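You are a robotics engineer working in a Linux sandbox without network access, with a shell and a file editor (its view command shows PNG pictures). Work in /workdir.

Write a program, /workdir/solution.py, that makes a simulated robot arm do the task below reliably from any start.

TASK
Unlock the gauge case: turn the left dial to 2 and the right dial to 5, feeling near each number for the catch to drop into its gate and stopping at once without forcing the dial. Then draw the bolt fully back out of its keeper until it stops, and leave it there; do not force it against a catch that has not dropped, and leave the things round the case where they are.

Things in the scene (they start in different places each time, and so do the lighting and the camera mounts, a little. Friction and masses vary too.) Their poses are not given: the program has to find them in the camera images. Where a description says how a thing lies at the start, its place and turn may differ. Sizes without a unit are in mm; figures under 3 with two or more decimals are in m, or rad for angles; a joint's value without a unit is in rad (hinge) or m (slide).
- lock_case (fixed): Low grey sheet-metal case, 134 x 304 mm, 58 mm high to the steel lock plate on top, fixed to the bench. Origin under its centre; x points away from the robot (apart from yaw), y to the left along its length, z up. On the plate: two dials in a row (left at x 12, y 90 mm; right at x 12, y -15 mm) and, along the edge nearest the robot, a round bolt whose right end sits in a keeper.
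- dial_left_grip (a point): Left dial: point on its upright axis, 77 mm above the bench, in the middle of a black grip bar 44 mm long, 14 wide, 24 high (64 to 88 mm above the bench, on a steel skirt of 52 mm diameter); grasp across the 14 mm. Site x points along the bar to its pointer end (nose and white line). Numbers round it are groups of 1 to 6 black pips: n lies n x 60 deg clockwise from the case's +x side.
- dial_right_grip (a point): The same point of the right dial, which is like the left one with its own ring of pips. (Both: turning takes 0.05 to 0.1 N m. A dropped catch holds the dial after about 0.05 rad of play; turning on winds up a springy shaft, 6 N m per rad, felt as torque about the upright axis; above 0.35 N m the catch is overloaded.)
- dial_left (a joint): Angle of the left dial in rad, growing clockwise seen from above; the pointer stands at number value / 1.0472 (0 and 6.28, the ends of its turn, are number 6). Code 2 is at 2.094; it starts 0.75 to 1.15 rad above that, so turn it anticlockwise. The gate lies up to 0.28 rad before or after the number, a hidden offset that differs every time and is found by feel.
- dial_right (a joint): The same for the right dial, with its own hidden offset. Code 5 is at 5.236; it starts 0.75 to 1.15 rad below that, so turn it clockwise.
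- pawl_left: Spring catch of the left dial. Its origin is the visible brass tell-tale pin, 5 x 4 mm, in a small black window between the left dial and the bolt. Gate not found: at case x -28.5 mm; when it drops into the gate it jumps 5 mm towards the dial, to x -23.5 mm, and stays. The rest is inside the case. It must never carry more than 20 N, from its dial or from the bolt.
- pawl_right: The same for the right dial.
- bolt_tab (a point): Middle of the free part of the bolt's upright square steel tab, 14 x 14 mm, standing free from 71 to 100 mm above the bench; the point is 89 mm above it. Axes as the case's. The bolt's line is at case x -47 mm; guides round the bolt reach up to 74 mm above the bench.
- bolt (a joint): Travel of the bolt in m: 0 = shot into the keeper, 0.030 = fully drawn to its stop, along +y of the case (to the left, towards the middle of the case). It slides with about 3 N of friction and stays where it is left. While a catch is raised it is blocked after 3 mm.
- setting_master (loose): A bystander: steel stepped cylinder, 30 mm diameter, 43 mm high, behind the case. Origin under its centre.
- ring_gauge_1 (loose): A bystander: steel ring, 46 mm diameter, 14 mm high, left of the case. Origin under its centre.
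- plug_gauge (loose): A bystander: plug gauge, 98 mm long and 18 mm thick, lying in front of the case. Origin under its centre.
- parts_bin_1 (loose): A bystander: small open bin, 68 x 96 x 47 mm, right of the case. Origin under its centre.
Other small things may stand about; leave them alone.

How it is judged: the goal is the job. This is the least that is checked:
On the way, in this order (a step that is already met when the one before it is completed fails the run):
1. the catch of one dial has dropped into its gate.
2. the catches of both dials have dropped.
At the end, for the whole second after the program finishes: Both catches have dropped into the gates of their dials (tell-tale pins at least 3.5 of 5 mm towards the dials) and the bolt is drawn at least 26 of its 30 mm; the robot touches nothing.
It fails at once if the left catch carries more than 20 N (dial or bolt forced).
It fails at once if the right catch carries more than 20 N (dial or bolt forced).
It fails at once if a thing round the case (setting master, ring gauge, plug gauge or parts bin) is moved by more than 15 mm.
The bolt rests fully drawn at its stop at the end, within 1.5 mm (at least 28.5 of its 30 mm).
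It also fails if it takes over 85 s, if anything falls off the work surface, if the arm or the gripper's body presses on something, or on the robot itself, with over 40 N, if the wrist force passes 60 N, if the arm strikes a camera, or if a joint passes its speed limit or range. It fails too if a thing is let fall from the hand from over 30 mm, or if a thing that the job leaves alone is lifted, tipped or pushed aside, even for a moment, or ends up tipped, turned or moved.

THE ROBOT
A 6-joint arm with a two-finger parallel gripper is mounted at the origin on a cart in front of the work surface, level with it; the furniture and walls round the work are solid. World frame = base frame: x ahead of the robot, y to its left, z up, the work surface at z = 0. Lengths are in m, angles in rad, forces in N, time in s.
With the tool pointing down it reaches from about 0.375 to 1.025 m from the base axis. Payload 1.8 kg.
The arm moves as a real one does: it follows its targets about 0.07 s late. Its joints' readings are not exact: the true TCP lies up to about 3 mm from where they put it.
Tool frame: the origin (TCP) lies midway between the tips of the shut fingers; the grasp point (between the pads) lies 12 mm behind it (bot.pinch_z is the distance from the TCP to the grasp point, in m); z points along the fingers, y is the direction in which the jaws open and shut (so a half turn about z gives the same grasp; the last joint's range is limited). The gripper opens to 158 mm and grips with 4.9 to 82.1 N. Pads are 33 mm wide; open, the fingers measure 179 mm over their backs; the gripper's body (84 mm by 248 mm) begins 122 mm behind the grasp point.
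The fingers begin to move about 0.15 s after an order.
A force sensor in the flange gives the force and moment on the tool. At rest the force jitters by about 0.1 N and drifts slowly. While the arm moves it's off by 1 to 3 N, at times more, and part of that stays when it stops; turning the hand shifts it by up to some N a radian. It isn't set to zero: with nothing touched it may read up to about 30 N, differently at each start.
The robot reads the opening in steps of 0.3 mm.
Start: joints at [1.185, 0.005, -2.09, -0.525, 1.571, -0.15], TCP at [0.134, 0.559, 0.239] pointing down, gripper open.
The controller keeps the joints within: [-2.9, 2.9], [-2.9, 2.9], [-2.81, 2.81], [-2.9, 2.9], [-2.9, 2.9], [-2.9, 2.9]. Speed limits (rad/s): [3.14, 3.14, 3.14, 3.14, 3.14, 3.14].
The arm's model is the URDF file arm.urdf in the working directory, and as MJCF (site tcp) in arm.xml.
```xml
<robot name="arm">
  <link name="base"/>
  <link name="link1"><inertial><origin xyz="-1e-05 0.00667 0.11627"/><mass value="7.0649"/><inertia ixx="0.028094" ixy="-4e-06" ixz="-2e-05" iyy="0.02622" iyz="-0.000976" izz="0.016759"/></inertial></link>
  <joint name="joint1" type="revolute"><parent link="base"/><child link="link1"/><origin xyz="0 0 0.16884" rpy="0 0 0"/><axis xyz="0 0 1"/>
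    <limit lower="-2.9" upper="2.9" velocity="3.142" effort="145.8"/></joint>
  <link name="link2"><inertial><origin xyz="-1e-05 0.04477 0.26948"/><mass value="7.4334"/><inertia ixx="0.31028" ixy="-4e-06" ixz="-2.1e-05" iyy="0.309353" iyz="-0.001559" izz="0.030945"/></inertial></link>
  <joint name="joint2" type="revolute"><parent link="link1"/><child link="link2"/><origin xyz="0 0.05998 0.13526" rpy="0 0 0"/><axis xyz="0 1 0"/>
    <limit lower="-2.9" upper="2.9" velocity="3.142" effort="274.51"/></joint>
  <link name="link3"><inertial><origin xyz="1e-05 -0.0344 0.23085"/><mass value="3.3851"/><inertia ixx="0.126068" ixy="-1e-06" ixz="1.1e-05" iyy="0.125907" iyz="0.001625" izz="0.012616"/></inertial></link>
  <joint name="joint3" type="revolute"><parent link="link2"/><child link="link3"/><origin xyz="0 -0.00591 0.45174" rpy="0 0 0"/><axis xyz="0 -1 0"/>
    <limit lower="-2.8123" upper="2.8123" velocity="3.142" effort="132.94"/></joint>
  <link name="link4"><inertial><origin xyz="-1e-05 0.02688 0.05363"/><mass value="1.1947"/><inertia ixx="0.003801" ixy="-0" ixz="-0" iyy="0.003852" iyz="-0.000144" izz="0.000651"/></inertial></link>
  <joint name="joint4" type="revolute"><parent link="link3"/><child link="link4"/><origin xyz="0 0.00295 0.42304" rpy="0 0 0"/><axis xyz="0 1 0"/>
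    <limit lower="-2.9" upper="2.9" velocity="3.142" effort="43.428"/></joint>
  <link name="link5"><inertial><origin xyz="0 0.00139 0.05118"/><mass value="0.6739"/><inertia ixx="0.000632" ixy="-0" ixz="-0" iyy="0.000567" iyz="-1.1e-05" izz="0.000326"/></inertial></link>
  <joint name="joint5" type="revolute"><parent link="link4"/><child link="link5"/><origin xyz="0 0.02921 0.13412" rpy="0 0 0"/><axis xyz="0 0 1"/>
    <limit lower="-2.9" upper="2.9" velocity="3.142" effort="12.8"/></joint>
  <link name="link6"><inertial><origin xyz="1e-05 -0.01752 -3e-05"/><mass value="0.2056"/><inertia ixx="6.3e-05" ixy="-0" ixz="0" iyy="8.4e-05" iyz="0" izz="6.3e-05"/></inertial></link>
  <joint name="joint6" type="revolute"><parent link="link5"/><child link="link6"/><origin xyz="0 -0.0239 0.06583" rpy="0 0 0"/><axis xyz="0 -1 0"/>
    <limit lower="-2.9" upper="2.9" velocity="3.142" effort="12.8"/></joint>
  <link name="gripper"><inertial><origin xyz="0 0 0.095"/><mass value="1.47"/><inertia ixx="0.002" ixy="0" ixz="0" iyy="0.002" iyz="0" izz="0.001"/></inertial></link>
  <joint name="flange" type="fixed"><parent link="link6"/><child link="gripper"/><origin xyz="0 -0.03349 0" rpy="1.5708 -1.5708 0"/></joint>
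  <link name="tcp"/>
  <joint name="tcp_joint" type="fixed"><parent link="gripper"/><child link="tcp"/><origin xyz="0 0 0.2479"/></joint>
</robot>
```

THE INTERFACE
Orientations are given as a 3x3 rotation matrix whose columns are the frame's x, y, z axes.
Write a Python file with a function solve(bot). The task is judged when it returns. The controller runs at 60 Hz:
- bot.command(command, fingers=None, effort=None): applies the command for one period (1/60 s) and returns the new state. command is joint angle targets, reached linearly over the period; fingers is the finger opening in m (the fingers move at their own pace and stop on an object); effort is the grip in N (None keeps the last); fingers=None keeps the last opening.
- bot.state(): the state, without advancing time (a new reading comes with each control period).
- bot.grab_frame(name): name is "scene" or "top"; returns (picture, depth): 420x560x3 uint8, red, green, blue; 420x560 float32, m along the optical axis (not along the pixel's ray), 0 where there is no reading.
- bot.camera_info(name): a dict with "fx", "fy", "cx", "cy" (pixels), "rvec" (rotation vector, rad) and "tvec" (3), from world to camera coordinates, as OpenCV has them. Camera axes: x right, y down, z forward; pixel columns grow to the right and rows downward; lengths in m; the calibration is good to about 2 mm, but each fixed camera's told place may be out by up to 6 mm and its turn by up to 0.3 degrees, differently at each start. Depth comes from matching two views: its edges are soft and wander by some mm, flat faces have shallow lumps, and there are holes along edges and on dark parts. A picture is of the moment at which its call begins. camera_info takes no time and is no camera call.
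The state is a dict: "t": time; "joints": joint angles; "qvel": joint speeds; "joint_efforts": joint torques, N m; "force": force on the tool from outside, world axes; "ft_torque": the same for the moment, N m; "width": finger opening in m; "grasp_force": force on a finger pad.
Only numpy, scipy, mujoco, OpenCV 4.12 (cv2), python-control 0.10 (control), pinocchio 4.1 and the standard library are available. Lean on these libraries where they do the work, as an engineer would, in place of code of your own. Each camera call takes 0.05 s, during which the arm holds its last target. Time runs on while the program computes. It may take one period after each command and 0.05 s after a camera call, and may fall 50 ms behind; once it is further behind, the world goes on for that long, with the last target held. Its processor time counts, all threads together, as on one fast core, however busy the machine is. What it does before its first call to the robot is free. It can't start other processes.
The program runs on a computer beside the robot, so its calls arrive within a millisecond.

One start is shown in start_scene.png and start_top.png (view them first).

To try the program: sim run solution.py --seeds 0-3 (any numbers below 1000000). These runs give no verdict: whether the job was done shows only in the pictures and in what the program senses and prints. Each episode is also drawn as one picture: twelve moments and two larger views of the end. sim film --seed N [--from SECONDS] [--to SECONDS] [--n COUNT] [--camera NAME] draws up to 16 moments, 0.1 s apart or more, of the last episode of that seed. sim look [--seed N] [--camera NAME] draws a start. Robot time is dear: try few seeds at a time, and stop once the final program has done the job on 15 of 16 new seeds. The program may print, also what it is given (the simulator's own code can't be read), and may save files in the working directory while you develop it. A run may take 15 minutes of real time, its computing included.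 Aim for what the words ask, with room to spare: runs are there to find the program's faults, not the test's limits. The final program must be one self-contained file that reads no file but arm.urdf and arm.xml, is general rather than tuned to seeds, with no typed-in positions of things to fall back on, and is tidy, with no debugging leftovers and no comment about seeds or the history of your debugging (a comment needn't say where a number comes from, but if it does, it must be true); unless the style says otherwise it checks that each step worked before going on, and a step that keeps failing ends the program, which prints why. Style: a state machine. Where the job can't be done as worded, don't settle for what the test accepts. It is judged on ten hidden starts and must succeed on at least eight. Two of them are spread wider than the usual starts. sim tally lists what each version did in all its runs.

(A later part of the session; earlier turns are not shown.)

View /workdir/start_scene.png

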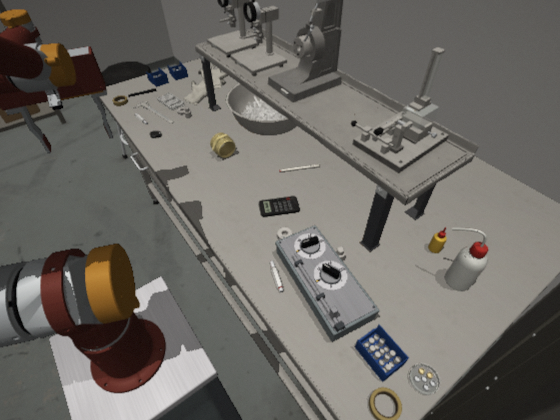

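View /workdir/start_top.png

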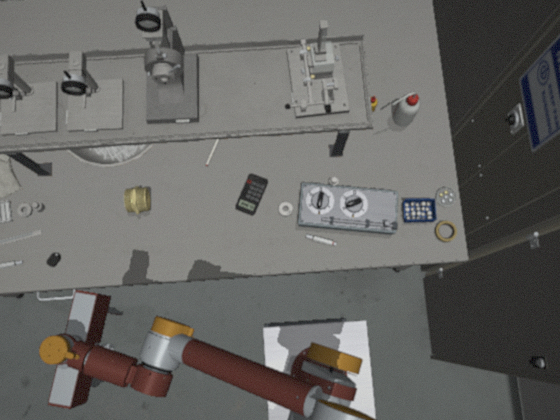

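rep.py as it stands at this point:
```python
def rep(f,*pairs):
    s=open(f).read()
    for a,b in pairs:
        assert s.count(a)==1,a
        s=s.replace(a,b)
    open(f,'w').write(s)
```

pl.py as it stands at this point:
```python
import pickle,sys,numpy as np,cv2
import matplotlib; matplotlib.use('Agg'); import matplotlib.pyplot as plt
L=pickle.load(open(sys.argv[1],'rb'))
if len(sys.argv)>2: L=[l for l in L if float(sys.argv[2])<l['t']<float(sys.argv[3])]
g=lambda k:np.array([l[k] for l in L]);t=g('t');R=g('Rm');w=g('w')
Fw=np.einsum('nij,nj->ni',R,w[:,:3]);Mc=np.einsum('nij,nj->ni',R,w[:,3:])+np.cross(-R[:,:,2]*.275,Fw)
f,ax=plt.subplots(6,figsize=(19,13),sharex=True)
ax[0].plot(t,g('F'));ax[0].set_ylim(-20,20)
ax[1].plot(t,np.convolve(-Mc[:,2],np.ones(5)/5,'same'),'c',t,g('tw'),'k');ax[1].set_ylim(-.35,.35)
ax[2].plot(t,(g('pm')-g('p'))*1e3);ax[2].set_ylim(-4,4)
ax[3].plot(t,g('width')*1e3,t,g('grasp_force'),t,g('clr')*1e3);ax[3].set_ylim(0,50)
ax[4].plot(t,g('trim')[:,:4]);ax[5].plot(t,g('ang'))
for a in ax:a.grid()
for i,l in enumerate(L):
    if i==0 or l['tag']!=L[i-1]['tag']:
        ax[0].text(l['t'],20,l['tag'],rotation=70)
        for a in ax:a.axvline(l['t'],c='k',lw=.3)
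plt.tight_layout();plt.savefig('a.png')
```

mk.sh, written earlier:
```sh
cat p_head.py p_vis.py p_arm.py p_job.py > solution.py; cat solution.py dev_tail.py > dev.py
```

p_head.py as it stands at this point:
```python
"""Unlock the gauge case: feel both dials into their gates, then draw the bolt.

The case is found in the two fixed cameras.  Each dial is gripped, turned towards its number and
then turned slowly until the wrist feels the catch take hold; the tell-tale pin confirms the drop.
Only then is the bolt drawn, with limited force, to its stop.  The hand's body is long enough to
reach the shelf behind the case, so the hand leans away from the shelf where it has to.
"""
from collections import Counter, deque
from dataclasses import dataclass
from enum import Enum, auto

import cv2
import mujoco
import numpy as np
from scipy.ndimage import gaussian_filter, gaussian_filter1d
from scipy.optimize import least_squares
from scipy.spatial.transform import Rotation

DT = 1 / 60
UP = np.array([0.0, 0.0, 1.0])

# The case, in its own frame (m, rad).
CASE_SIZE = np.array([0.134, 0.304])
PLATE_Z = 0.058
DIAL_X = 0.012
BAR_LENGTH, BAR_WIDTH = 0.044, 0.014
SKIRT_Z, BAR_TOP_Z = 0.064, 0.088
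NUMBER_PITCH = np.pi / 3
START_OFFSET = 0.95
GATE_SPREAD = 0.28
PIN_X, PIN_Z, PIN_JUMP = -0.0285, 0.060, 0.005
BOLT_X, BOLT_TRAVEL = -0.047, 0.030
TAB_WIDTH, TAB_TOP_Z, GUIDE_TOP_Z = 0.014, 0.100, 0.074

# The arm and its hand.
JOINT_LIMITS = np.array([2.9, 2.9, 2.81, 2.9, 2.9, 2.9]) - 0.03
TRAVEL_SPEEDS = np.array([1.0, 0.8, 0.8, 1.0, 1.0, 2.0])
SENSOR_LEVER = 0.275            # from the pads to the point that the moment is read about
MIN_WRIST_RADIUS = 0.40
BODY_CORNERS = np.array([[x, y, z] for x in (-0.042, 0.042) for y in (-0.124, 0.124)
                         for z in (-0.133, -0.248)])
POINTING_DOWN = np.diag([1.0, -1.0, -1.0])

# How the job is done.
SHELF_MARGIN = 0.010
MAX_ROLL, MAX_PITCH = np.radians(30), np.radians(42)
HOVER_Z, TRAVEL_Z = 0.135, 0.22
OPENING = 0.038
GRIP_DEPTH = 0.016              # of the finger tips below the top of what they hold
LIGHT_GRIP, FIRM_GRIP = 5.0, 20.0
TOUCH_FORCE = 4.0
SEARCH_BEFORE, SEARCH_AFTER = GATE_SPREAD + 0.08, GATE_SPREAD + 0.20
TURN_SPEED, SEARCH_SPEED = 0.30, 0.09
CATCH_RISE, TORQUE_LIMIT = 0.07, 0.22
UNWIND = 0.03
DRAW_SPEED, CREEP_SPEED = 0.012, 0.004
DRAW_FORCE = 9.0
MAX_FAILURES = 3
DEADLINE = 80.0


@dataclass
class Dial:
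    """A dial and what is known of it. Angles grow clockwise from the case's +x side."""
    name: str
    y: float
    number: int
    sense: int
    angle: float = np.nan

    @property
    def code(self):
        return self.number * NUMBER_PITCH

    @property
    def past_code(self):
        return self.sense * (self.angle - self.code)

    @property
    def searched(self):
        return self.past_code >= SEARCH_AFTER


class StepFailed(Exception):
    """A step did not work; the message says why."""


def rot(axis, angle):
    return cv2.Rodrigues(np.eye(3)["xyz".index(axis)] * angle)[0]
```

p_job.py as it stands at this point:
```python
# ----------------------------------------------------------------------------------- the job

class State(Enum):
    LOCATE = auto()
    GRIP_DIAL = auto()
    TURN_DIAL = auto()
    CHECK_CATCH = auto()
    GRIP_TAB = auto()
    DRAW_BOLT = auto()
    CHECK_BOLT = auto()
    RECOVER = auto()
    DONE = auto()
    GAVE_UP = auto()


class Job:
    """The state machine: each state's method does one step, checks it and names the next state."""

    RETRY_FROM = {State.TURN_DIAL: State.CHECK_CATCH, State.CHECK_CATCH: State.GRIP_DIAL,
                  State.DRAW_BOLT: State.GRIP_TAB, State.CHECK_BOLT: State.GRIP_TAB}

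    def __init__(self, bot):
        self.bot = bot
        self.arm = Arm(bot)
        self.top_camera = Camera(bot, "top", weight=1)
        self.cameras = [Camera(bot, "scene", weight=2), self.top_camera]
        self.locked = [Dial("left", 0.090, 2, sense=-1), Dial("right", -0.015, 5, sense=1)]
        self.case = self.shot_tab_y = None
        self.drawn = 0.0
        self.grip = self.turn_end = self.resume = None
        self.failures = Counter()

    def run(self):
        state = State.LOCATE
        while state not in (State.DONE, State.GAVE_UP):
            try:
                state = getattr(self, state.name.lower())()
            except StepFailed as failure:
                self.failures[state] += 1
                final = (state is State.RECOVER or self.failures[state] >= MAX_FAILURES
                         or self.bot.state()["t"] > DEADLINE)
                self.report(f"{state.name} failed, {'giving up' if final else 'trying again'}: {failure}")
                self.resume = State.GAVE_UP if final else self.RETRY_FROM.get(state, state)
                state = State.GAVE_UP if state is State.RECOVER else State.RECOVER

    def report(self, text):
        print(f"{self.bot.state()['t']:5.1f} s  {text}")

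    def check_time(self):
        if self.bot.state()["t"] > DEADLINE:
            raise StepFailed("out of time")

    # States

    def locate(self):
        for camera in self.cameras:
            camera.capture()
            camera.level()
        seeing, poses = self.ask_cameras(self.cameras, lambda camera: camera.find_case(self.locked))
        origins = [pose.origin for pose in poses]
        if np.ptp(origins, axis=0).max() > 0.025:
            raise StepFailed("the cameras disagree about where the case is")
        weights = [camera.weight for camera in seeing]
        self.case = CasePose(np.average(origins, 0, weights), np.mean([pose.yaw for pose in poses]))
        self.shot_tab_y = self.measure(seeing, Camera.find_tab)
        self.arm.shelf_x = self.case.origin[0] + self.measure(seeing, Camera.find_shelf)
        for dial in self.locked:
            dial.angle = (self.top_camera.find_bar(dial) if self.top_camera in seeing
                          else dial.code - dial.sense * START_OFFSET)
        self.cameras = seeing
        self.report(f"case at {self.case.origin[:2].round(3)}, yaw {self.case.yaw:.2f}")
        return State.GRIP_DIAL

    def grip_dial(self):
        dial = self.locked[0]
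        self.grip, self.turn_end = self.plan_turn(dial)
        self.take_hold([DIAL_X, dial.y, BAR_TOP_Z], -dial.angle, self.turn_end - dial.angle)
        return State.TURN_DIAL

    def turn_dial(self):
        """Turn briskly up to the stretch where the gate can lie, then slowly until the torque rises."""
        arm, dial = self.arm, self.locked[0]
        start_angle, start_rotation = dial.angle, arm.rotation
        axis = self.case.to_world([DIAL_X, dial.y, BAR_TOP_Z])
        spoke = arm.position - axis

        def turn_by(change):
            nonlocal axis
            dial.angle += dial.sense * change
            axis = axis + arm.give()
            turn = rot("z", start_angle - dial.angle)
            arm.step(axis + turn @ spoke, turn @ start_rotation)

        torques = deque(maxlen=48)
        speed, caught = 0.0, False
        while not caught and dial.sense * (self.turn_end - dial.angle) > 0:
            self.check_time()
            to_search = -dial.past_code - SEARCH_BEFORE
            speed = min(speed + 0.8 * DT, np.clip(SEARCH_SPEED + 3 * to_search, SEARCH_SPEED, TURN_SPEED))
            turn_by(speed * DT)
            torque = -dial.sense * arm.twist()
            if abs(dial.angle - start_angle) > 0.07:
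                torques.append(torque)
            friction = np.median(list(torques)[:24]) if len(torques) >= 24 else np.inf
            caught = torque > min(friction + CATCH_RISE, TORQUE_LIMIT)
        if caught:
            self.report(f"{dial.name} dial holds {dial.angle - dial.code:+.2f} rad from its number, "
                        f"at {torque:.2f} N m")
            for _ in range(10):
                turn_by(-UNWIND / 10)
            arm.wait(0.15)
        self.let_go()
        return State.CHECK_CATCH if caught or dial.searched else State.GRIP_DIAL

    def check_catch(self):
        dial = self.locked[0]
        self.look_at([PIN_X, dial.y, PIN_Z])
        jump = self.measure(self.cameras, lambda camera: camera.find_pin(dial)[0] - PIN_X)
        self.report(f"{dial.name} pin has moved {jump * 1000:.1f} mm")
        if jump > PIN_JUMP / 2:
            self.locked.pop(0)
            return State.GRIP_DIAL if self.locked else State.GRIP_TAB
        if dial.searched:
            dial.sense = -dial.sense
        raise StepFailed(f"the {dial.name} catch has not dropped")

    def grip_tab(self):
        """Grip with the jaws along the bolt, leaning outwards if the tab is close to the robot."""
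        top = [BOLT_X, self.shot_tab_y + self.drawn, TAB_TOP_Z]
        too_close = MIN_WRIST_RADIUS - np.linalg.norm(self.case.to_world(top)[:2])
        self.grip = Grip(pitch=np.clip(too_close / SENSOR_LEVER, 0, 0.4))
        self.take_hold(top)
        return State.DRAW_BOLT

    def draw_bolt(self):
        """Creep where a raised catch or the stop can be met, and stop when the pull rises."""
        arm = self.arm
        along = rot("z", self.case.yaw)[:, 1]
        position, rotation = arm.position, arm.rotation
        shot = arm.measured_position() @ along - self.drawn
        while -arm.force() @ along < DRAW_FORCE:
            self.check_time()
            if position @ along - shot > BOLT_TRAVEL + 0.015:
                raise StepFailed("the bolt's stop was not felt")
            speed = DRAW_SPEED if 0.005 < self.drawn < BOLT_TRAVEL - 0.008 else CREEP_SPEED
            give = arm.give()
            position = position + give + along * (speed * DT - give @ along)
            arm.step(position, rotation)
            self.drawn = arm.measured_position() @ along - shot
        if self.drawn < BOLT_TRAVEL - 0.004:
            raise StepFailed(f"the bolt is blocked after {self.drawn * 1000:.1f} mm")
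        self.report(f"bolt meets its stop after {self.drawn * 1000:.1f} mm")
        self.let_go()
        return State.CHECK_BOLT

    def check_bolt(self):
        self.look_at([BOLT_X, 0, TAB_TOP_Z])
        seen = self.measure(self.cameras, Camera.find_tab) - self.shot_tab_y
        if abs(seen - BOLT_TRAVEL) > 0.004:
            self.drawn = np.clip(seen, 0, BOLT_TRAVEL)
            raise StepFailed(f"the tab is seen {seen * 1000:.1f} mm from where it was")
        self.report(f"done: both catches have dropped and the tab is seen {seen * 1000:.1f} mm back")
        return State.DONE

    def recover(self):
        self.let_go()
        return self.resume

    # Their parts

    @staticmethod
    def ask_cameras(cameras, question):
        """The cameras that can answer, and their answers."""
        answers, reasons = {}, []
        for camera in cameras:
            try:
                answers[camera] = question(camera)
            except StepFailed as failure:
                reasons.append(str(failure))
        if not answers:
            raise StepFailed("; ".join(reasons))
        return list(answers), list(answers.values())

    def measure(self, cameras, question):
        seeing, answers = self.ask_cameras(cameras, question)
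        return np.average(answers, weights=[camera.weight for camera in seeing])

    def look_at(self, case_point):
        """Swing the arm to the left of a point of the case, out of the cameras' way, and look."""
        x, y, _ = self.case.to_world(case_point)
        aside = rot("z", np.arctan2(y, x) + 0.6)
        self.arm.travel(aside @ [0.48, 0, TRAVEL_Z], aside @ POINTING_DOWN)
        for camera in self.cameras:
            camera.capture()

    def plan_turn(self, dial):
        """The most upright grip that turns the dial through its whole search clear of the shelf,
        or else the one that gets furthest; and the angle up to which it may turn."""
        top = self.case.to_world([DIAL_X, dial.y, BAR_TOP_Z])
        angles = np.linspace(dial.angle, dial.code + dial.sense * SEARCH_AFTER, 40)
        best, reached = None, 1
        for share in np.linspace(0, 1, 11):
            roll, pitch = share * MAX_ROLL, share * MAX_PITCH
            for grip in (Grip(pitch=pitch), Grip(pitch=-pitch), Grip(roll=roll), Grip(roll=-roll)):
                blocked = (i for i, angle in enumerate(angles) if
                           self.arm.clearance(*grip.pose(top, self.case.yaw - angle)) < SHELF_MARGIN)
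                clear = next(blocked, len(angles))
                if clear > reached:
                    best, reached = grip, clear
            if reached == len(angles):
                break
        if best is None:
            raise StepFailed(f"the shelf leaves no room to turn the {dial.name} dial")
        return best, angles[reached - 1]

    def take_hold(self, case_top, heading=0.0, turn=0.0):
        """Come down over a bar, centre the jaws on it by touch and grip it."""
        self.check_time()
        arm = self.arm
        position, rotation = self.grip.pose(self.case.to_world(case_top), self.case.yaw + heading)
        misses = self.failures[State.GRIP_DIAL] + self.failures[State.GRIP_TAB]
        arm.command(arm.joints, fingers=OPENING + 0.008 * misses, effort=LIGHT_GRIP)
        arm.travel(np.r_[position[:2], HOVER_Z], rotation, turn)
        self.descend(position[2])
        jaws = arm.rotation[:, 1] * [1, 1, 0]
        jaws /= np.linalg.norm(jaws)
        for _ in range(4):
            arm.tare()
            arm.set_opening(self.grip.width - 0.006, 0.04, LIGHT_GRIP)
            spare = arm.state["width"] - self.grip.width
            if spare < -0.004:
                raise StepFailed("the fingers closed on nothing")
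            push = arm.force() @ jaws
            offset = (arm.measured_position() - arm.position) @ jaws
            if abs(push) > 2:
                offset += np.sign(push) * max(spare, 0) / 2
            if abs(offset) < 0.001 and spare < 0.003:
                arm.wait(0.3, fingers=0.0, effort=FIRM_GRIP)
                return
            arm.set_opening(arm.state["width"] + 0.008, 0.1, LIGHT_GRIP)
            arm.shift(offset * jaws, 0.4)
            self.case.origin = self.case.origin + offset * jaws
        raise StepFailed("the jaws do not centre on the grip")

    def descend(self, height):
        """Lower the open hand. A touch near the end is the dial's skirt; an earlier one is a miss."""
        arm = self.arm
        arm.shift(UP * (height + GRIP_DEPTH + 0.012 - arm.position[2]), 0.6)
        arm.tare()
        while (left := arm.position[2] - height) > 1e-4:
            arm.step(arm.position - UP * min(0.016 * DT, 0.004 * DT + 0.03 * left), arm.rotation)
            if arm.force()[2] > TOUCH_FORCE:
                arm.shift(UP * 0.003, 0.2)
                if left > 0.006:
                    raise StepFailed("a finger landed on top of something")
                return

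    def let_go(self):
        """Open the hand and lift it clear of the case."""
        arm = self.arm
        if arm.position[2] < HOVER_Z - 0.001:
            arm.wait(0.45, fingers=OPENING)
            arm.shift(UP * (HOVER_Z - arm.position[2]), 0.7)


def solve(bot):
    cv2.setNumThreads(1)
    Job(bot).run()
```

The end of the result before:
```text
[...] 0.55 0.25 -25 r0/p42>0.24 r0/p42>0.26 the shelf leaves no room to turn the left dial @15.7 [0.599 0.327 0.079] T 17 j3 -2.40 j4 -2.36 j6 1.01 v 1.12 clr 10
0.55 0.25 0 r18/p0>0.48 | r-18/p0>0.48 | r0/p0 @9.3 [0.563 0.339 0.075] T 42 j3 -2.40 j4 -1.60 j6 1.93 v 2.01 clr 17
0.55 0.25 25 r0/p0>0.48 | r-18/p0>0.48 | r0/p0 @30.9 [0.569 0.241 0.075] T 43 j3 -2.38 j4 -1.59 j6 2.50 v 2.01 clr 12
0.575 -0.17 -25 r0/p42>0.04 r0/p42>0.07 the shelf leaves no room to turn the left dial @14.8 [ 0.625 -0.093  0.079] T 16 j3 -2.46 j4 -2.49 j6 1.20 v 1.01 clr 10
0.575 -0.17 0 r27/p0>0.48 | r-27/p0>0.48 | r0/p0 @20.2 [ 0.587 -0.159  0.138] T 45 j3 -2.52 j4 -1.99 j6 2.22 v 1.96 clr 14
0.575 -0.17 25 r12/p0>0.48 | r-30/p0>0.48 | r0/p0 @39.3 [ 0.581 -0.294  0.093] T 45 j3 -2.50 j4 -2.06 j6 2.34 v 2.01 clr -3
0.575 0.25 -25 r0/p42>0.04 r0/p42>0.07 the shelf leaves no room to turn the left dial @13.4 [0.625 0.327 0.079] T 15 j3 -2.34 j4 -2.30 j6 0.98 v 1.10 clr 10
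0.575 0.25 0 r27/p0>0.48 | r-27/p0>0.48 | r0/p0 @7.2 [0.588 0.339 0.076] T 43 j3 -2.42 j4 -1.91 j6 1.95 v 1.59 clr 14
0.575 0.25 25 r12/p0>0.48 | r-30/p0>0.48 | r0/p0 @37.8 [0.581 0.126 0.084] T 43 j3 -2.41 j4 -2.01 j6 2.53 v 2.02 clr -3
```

```bash
cd /workdir; python3 - <<'E'
from rep import rep
rep('p_head.py',('np.radians(42)','np.radians(35)'))
rep('p_job.py',('''        """Grip with the jaws along the bolt, leaning outwards if the tab is close to the robot."""
        top = [BOLT_X, self.shot_tab_y + self.drawn, TAB_TOP_Z]
        too_close = MIN_WRIST_RADIUS - np.linalg.norm(self.case.to_world(top)[:2])
        self.grip = Grip(pitch=np.clip(too_close / SENSOR_LEVER, 0, 0.4))
        self.take_hold(top)
''','''        self.grip = self.plan_draw()
        self.take_hold([BOLT_X, self.shot_tab_y + self.drawn, TAB_TOP_Z])
'''),('''    def take_hold(''','''    def plan_draw(self):
        """The most upright grip, jaws along the bolt, that stays clear of the shelf and keeps
        the wrist far enough from the robot's base."""
        ends = self.case.to_world([[BOLT_X, self.shot_tab_y + y, TAB_TOP_Z] for y in (0, BOLT_TRAVEL)])
        for pitch in sorted(np.linspace(-MAX_PITCH, MAX_PITCH, 21), key=abs):
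            grip = Grip(pitch=pitch)
            if all(self.arm.clearance(at, turned) >= SHELF_MARGIN
                   and np.linalg.norm((at - SENSOR_LEVER * turned[:, 2])[:2]) >= MIN_WRIST_RADIUS
                   for at, turned in (grip.pose(top, self.case.yaw) for top in ends)):
                return grip
        raise StepFailed("there is no room to grip the bolt's tab")

    def take_hold('''))
E
sh mk.sh; python3 t_kin.py | awk '{print}' | cut -c1-170 | sed -n '1,6p;13,24p'; sim run dev.py --seeds 1,4,6
```

```text
0.43 -0.17 -25 r0/p0>0.48 | r0/p0>0.48 | r0/p0 @17.6 [ 0.486 -0.043  0.149] T 44 j3 -2.62 j4 -1.08 j6 2.30 v 2.01 clr 55
0.43 -0.17 0 r0/p0>0.48 | r0/p0>0.48 | r0/p0 @35.6 [ 0.48  -0.047  0.179] T 45 j3 -2.56 j4 -1.10 j6 2.00 v 2.01 clr 58
0.43 -0.17 25 r0/p0>0.48 | r0/p0>0.48 | r0/p0 @34.8 [ 0.48  -0.065  0.173] T 43 j3 -2.65 j4 -1.11 j6 2.34 v 2.02 clr 59
0.43 0.25 -25 r0/p0>0.48 | r0/p0>0.48 | r0/p10 @14.5 [0.479 0.326 0.072] T 42 j3 -2.60 j4 -1.07 j6 1.40 v 1.59 clr 60
0.43 0.25 0 r0/p0>0.48 | r0/p0>0.48 | r0/p0 @11.2 [0.442 0.34  0.072] T 42 j3 -2.65 j4 -1.06 j6 1.83 v 2.02 clr 95
0.43 0.25 25 r0/p0>0.48 | r0/p0>0.48 | r0/p0 @29.1 [0.447 0.241 0.072] T 42 j3 -2.55 j4 -1.06 j6 2.26 v 2.02 clr 90
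0.55 -0.17 -25 r0/p35>0.16 r0/p35>0.17 the shelf leaves no room to turn the left dial @15.6 [ 0.6   -0.092  0.078] T 17 j3 -2.51 j4 -2.29 j6 1.34 v 1.01 clr 10
0.55 -0.17 0 r18/p0>0.48 | r-18/p0>0.48 | r0/p0 @19.6 [ 0.565 -0.149  0.141] T 44 j3 -2.50 j4 -1.66 j6 2.18 v 1.98 clr 15
0.55 -0.17 25 r0/p0>0.48 | r-18/p0>0.48 | r0/p0 @32.9 [ 0.569 -0.179  0.075] T 44 j3 -2.46 j4 -1.62 j6 2.29 v 2.01 clr 12
0.55 0.25 -25 r0/p35>0.16 r0/p35>0.17 the shelf leaves no room to turn the left dial @14.4 [0.6   0.328 0.078] T 16 j3 -2.38 j4 -2.11 j6 1.00 v 1.29 clr 10
0.55 0.25 0 r18/p0>0.48 | r-18/p0>0.48 | r0/p0 @9.3 [0.563 0.339 0.075] T 42 j3 -2.40 j4 -1.60 j6 1.93 v 2.01 clr 17
0.55 0.25 25 r0/p0>0.48 | r-18/p0>0.48 | r0/p0 @30.9 [0.569 0.241 0.075] T 43 j3 -2.38 j4 -1.59 j6 2.50 v 2.01 clr 12
0.575 -0.17 -25 r0/p35>-0.05 r0/p35>-0.03 the shelf leaves no room to turn the left dial @13.2 [ 0.625 -0.093  0.078] T 14 j3 -2.45 j4 -2.23 j6 1.04 v 1.00 clr 10
0.575 -0.17 0 r27/p0>0.48 | r-27/p0>0.48 | r0/p0 @20.2 [ 0.587 -0.159  0.138] T 45 j3 -2.52 j4 -1.99 j6 2.22 v 1.96 clr 14
0.575 -0.17 25 r12/p0>0.48 | r-30/p0>0.48 | r0/p-7 @39.8 [ 0.582 -0.294  0.085] T 45 j3 -2.50 j4 -2.06 j6 2.34 v 2.01 clr 11
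0.575 0.25 -25 r0/p35>-0.05 r0/p35>-0.03 the shelf leaves no room to turn the left dial @12.1 [0.625 0.327 0.078] T 13 j3 -2.33 j4 -2.06 j6 0.98 v 1.28 clr 10
0.575 0.25 0 r27/p0>0.48 | r-27/p0>0.48 | r0/p0 @7.2 [0.588 0.339 0.076] T 43 j3 -2.42 j4 -1.91 j6 1.95 v 1.59 clr 14
0.575 0.25 25 r12/p0>0.48 | r-30/p0>0.48 | r0/p-7 @37.5 [0.582 0.126 0.09 ] T 43 j3 -2.41 j4 -2.01 j6 2.53 v 2.02 clr 11
seed 1: ran (53.55 s, 1.72 s of it while the program computed)
  peaks (forces smoothed over 0.04 s; joint_speed as a share of its limit): {'wrist_N': 18.38, 'joint_speed': 0.64}
  printed:
          cams ['scene', 'top'] [-115.  -117.2]
          cams ['scene', 'top'] [205.2 207.2]
      2.0 s  case at [0.463 0.192], yaw 0.27
          grip roll 0 pitch 0 shift [-0.7  2.   0. ] w 14.0/14.0 z 72.0
     18.2 s  left dial holds -0.16 rad from its number, at 0.09 N m
          cams ['scene', 'top'] [5.  4.5]
     21.3 s  left pin has moved 4.8 mm
          grip roll 0 pitch 0 shift [0. 0. 0.] w 14.0/14.0 z 72.0
     32.1 s  right dial holds -0.14 rad from its number, at 0.11 N m
          cams ['scene', 'top'] [4.8 3.6]
     35.2 s  right pin has moved 4.4 mm
          grip roll 0 pitch 0 shift [-0.4  1.3  0. ] w 14.0/14.0 z 84.0
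     48.9 s  bolt meets its stop after 30.0 mm
          cams ['scene', 'top'] [-85.6 -86.4]
     52.1 s  done: both catches have dropped and the tab is seen 29.9 mm back
        logs/464_190.pkl min clr 60.6 max twist 0.116 max F turn 17.1
seed 4: ran (43.53 s, 1.63 s of it while the program computed)
  peaks (forces smoothed over 0.04 s; joint_speed as a share of its limit): {'wrist_N': 10.64, 'joint_speed': 0.32}
  printed:
          cams ['scene', 'top'] [-114.7 -114.9]
          cams ['scene', 'top'] [122.7 126.8]
      2.0 s  case at [0.542 0.005], yaw -0.25
          grip roll 0 pitch 35 shift [0.4 1.  0. ] w 14.0/14.0 z 78.0
     11.5 s  left dial holds +1.10 rad from its number, at 0.24 N m
          cams ['scene', 'top'] [ 0. -0.]
     16.3 s  left pin has moved -0.0 mm
     16.3 s  CHECK_CATCH failed, trying again: the left catch has not dropped
          grip roll 0 pitch 35 shift [0. 0. 0.] w 14.0/14.0 z 78.0
     24.4 s  left dial holds +0.97 rad from its number, at 0.22 N m
          cams ['scene', 'top'] [0.  0.1]
     29.3 s  left pin has moved 0.0 mm
     29.3 s  CHECK_CATCH failed, trying again: the left catch has not dropped
          grip roll 0 pitch 35 shift [0. 0. 0.] w 14.0/14.0 z 78.0
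     37.2 s  left dial holds +0.96 rad from its number, at 0.22 N m
          cams ['scene', 'top'] [-0.  0.]
     42.1 s  left pin has moved -0.0 mm
     42.1 s  CHECK_CATCH failed, giving up: the left catch has not dropped
        logs/542_5.pkl min clr 86.1 max twist 0.284 max F turn 10.7
seed 6: ran (52.33 s, 1.74 s of it while the program computed)
  peaks (forces smoothed over 0.04 s; joint_speed as a share of its limit): {'wrist_N': 17.8, 'joint_speed': 0.64}
  printed:
          cams ['scene', 'top'] [-114.6 -117.7]
          cams ['scene', 'top'] [159.9 165.1]
      2.1 s  case at [ 0.508 -0.109], yaw -0.07
          grip roll 0 pitch 0 shift [0. 0. 0.] w 14.0/14.0 z 72.0
     16.2 s  left dial holds -0.06 rad from its number, at 0.03 N m
          cams ['scene', 'top'] [4.9 4.7]
     19.3 s  left pin has moved 4.8 mm
          grip roll 0 pitch 0 shift [0. 0. 0.] w 14.0/14.0 z 72.0
     32.6 s  right dial holds +0.07 rad from its number, at -0.04 N m
          cams ['scene', 'top'] [4.5 4.6]
     35.7 s  right pin has moved 4.5 mm
          grip roll 0 pitch 0 shift [0. 0. 0.] w 14.0/14.0 z 84.0
     47.8 s  bolt meets its stop after 30.0 mm
          cams ['scene', 'top'] [-85.  -90.3]
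     50.9 s  done: both catches have dropped and the tab is seen 28.9 mm back
        logs/507_-109.pkl min clr 15.5 max twist 0.180 max F turn 17.0
seed 1 drawn, picture: /workdir/pics/film_15_1.png
seed 4 drawn, picture: /workdir/pics/film_15_4.png
seed 6 drawn, picture: /workdir/pics/film_15_6.png
3 run
```

```bash
cd /workdir; python3 pl.py logs/542_5.pkl 8 26; cp a.png b.png; python3 pl.py logs/507_-109.pkl 7 50
```

View /workdir/b.png

View /workdir/a.png

View /workdir/pics/film_15_4.png

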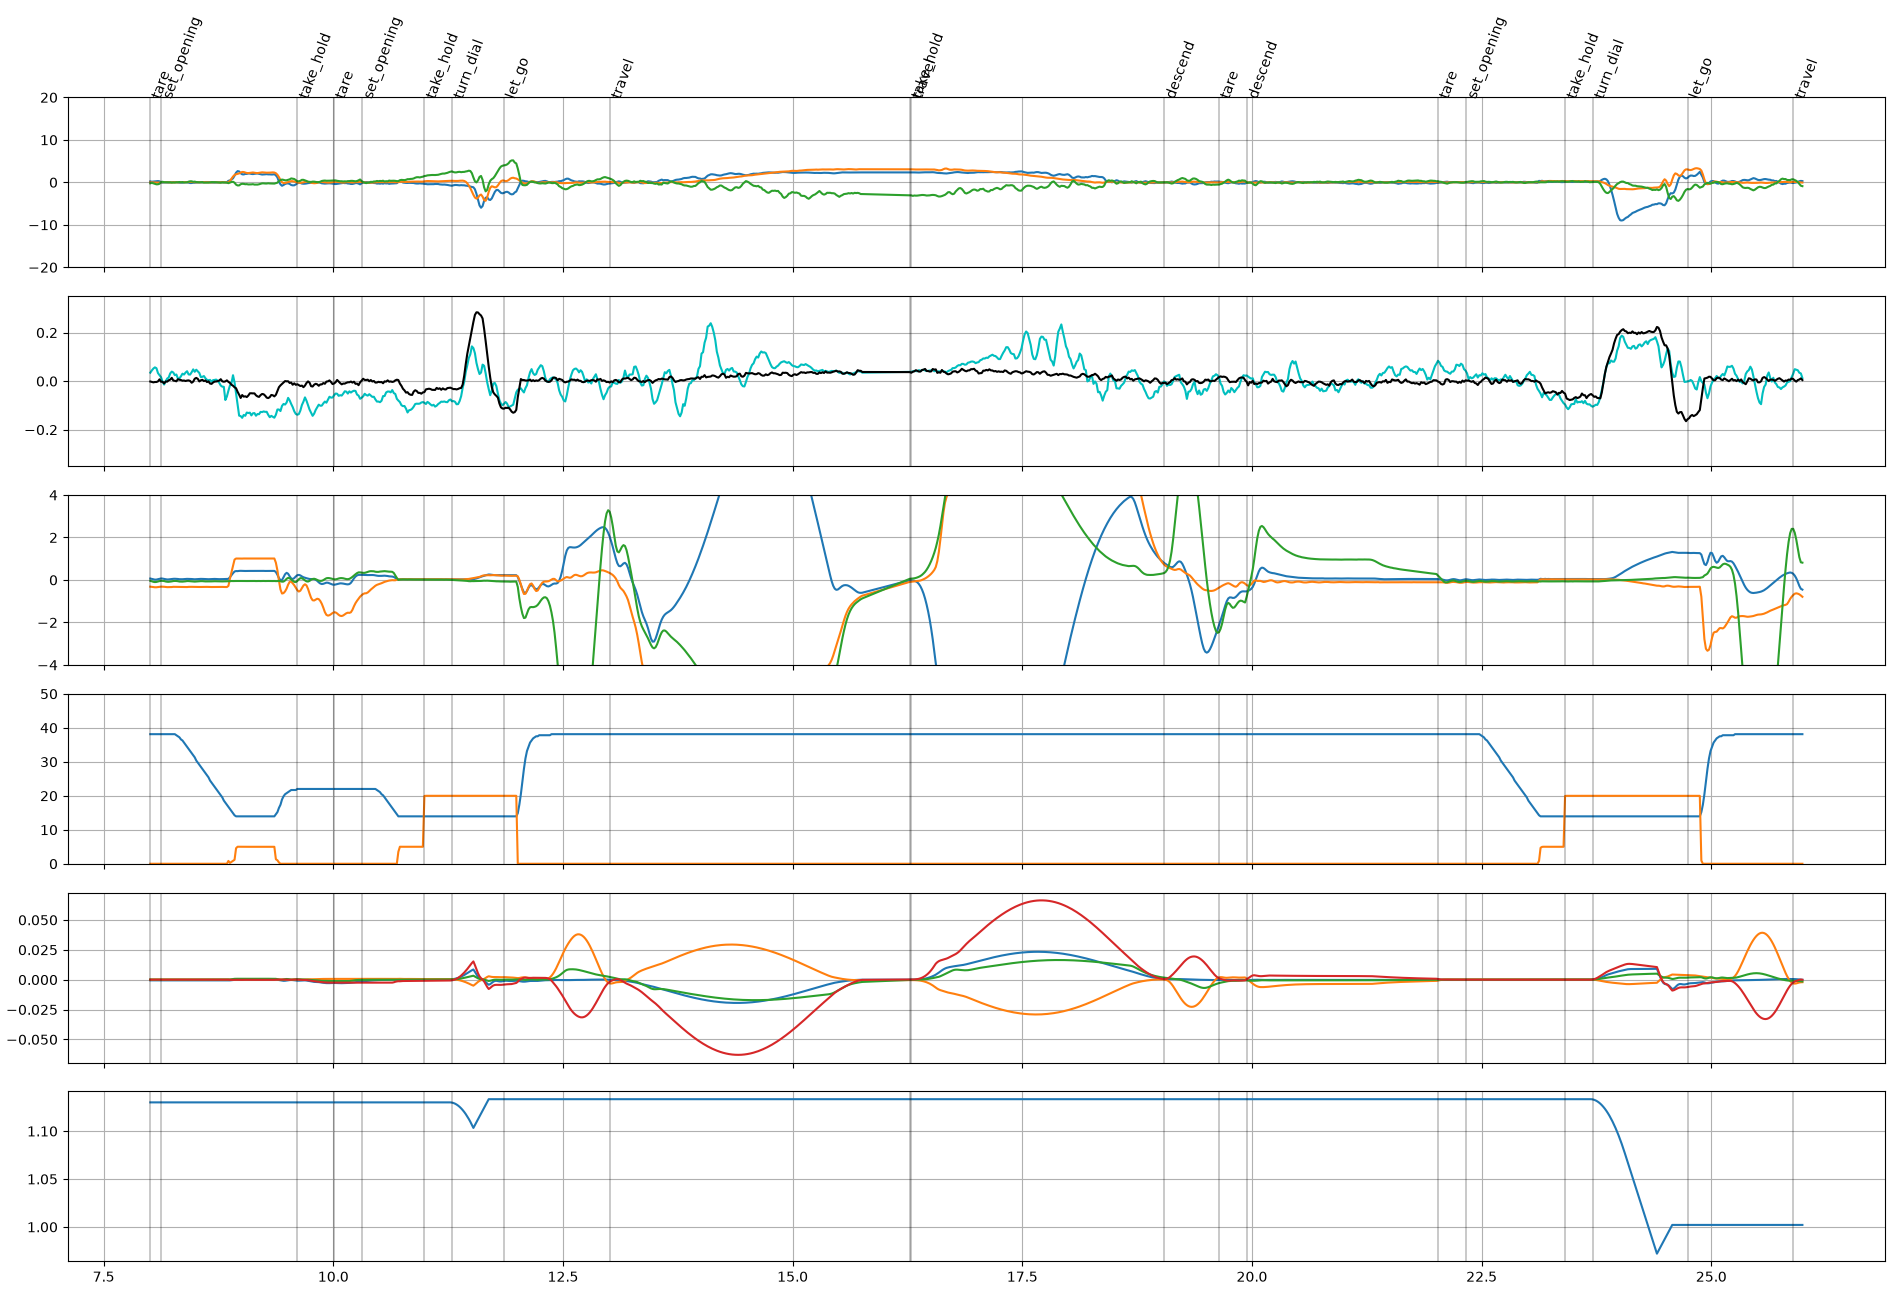

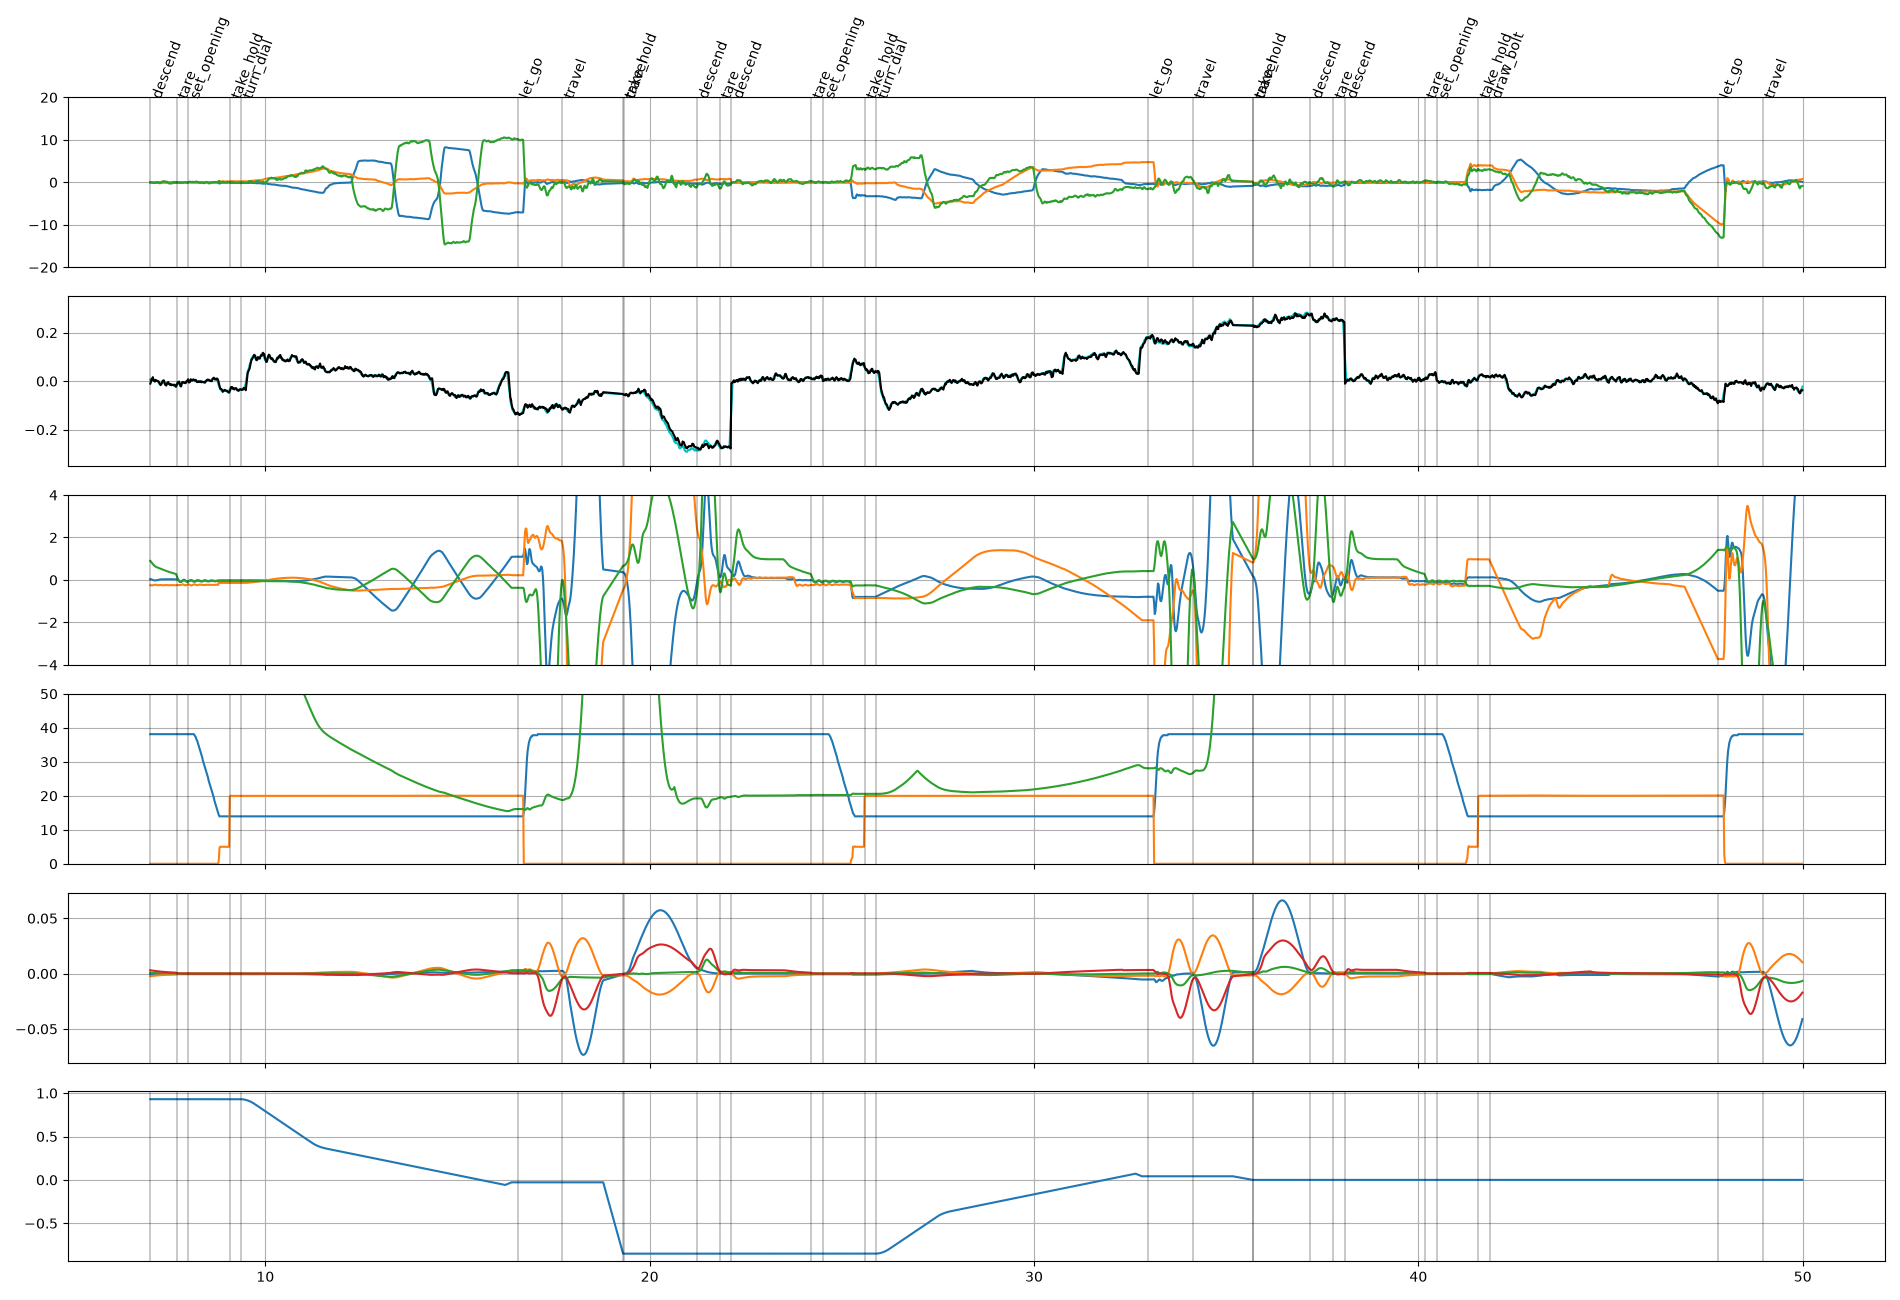

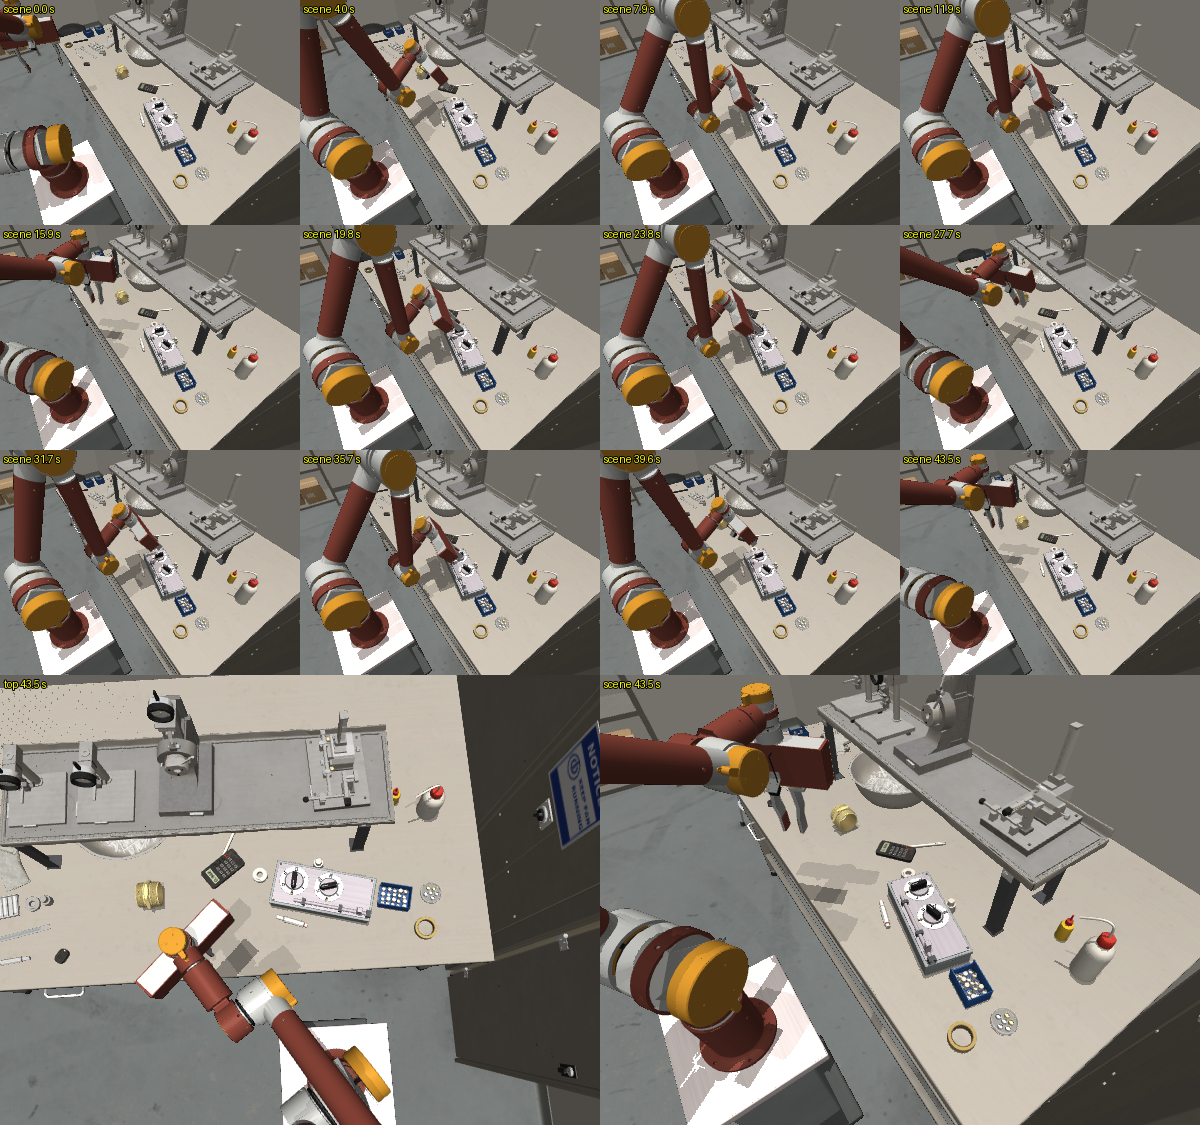

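```bash
cd /workdir; python3 - <<'E'
import pickle,numpy as np
for f in ('507_-109','464_190'):
    L=pickle.load(open(f'logs/{f}.pkl','rb'));T=[l for l in L if l['tag']=='turn_dial'][:380]
    e=np.array([l['cmd']-l['joints'] for l in T]);tau=np.array([l['joint_efforts'] for l in T])
    print([ (round(np.polyfit(e[:,i],tau[:,i],1)[0]),round(np.corrcoef(e[:,i],tau[:,i])[0,1],2)) for i in range(5)])
E
```

```text
[(-193, np.float64(-0.05)), (3296, np.float64(0.7)), (1404, np.float64(0.44)), (239, np.float64(0.18)), (713, np.float64(0.89))]
[(1350, np.float64(0.38)), (2461, np.float64(0.45)), (230, np.float64(0.06)), (1498, np.float64(0.87)), (116, np.float64(0.06))]
```

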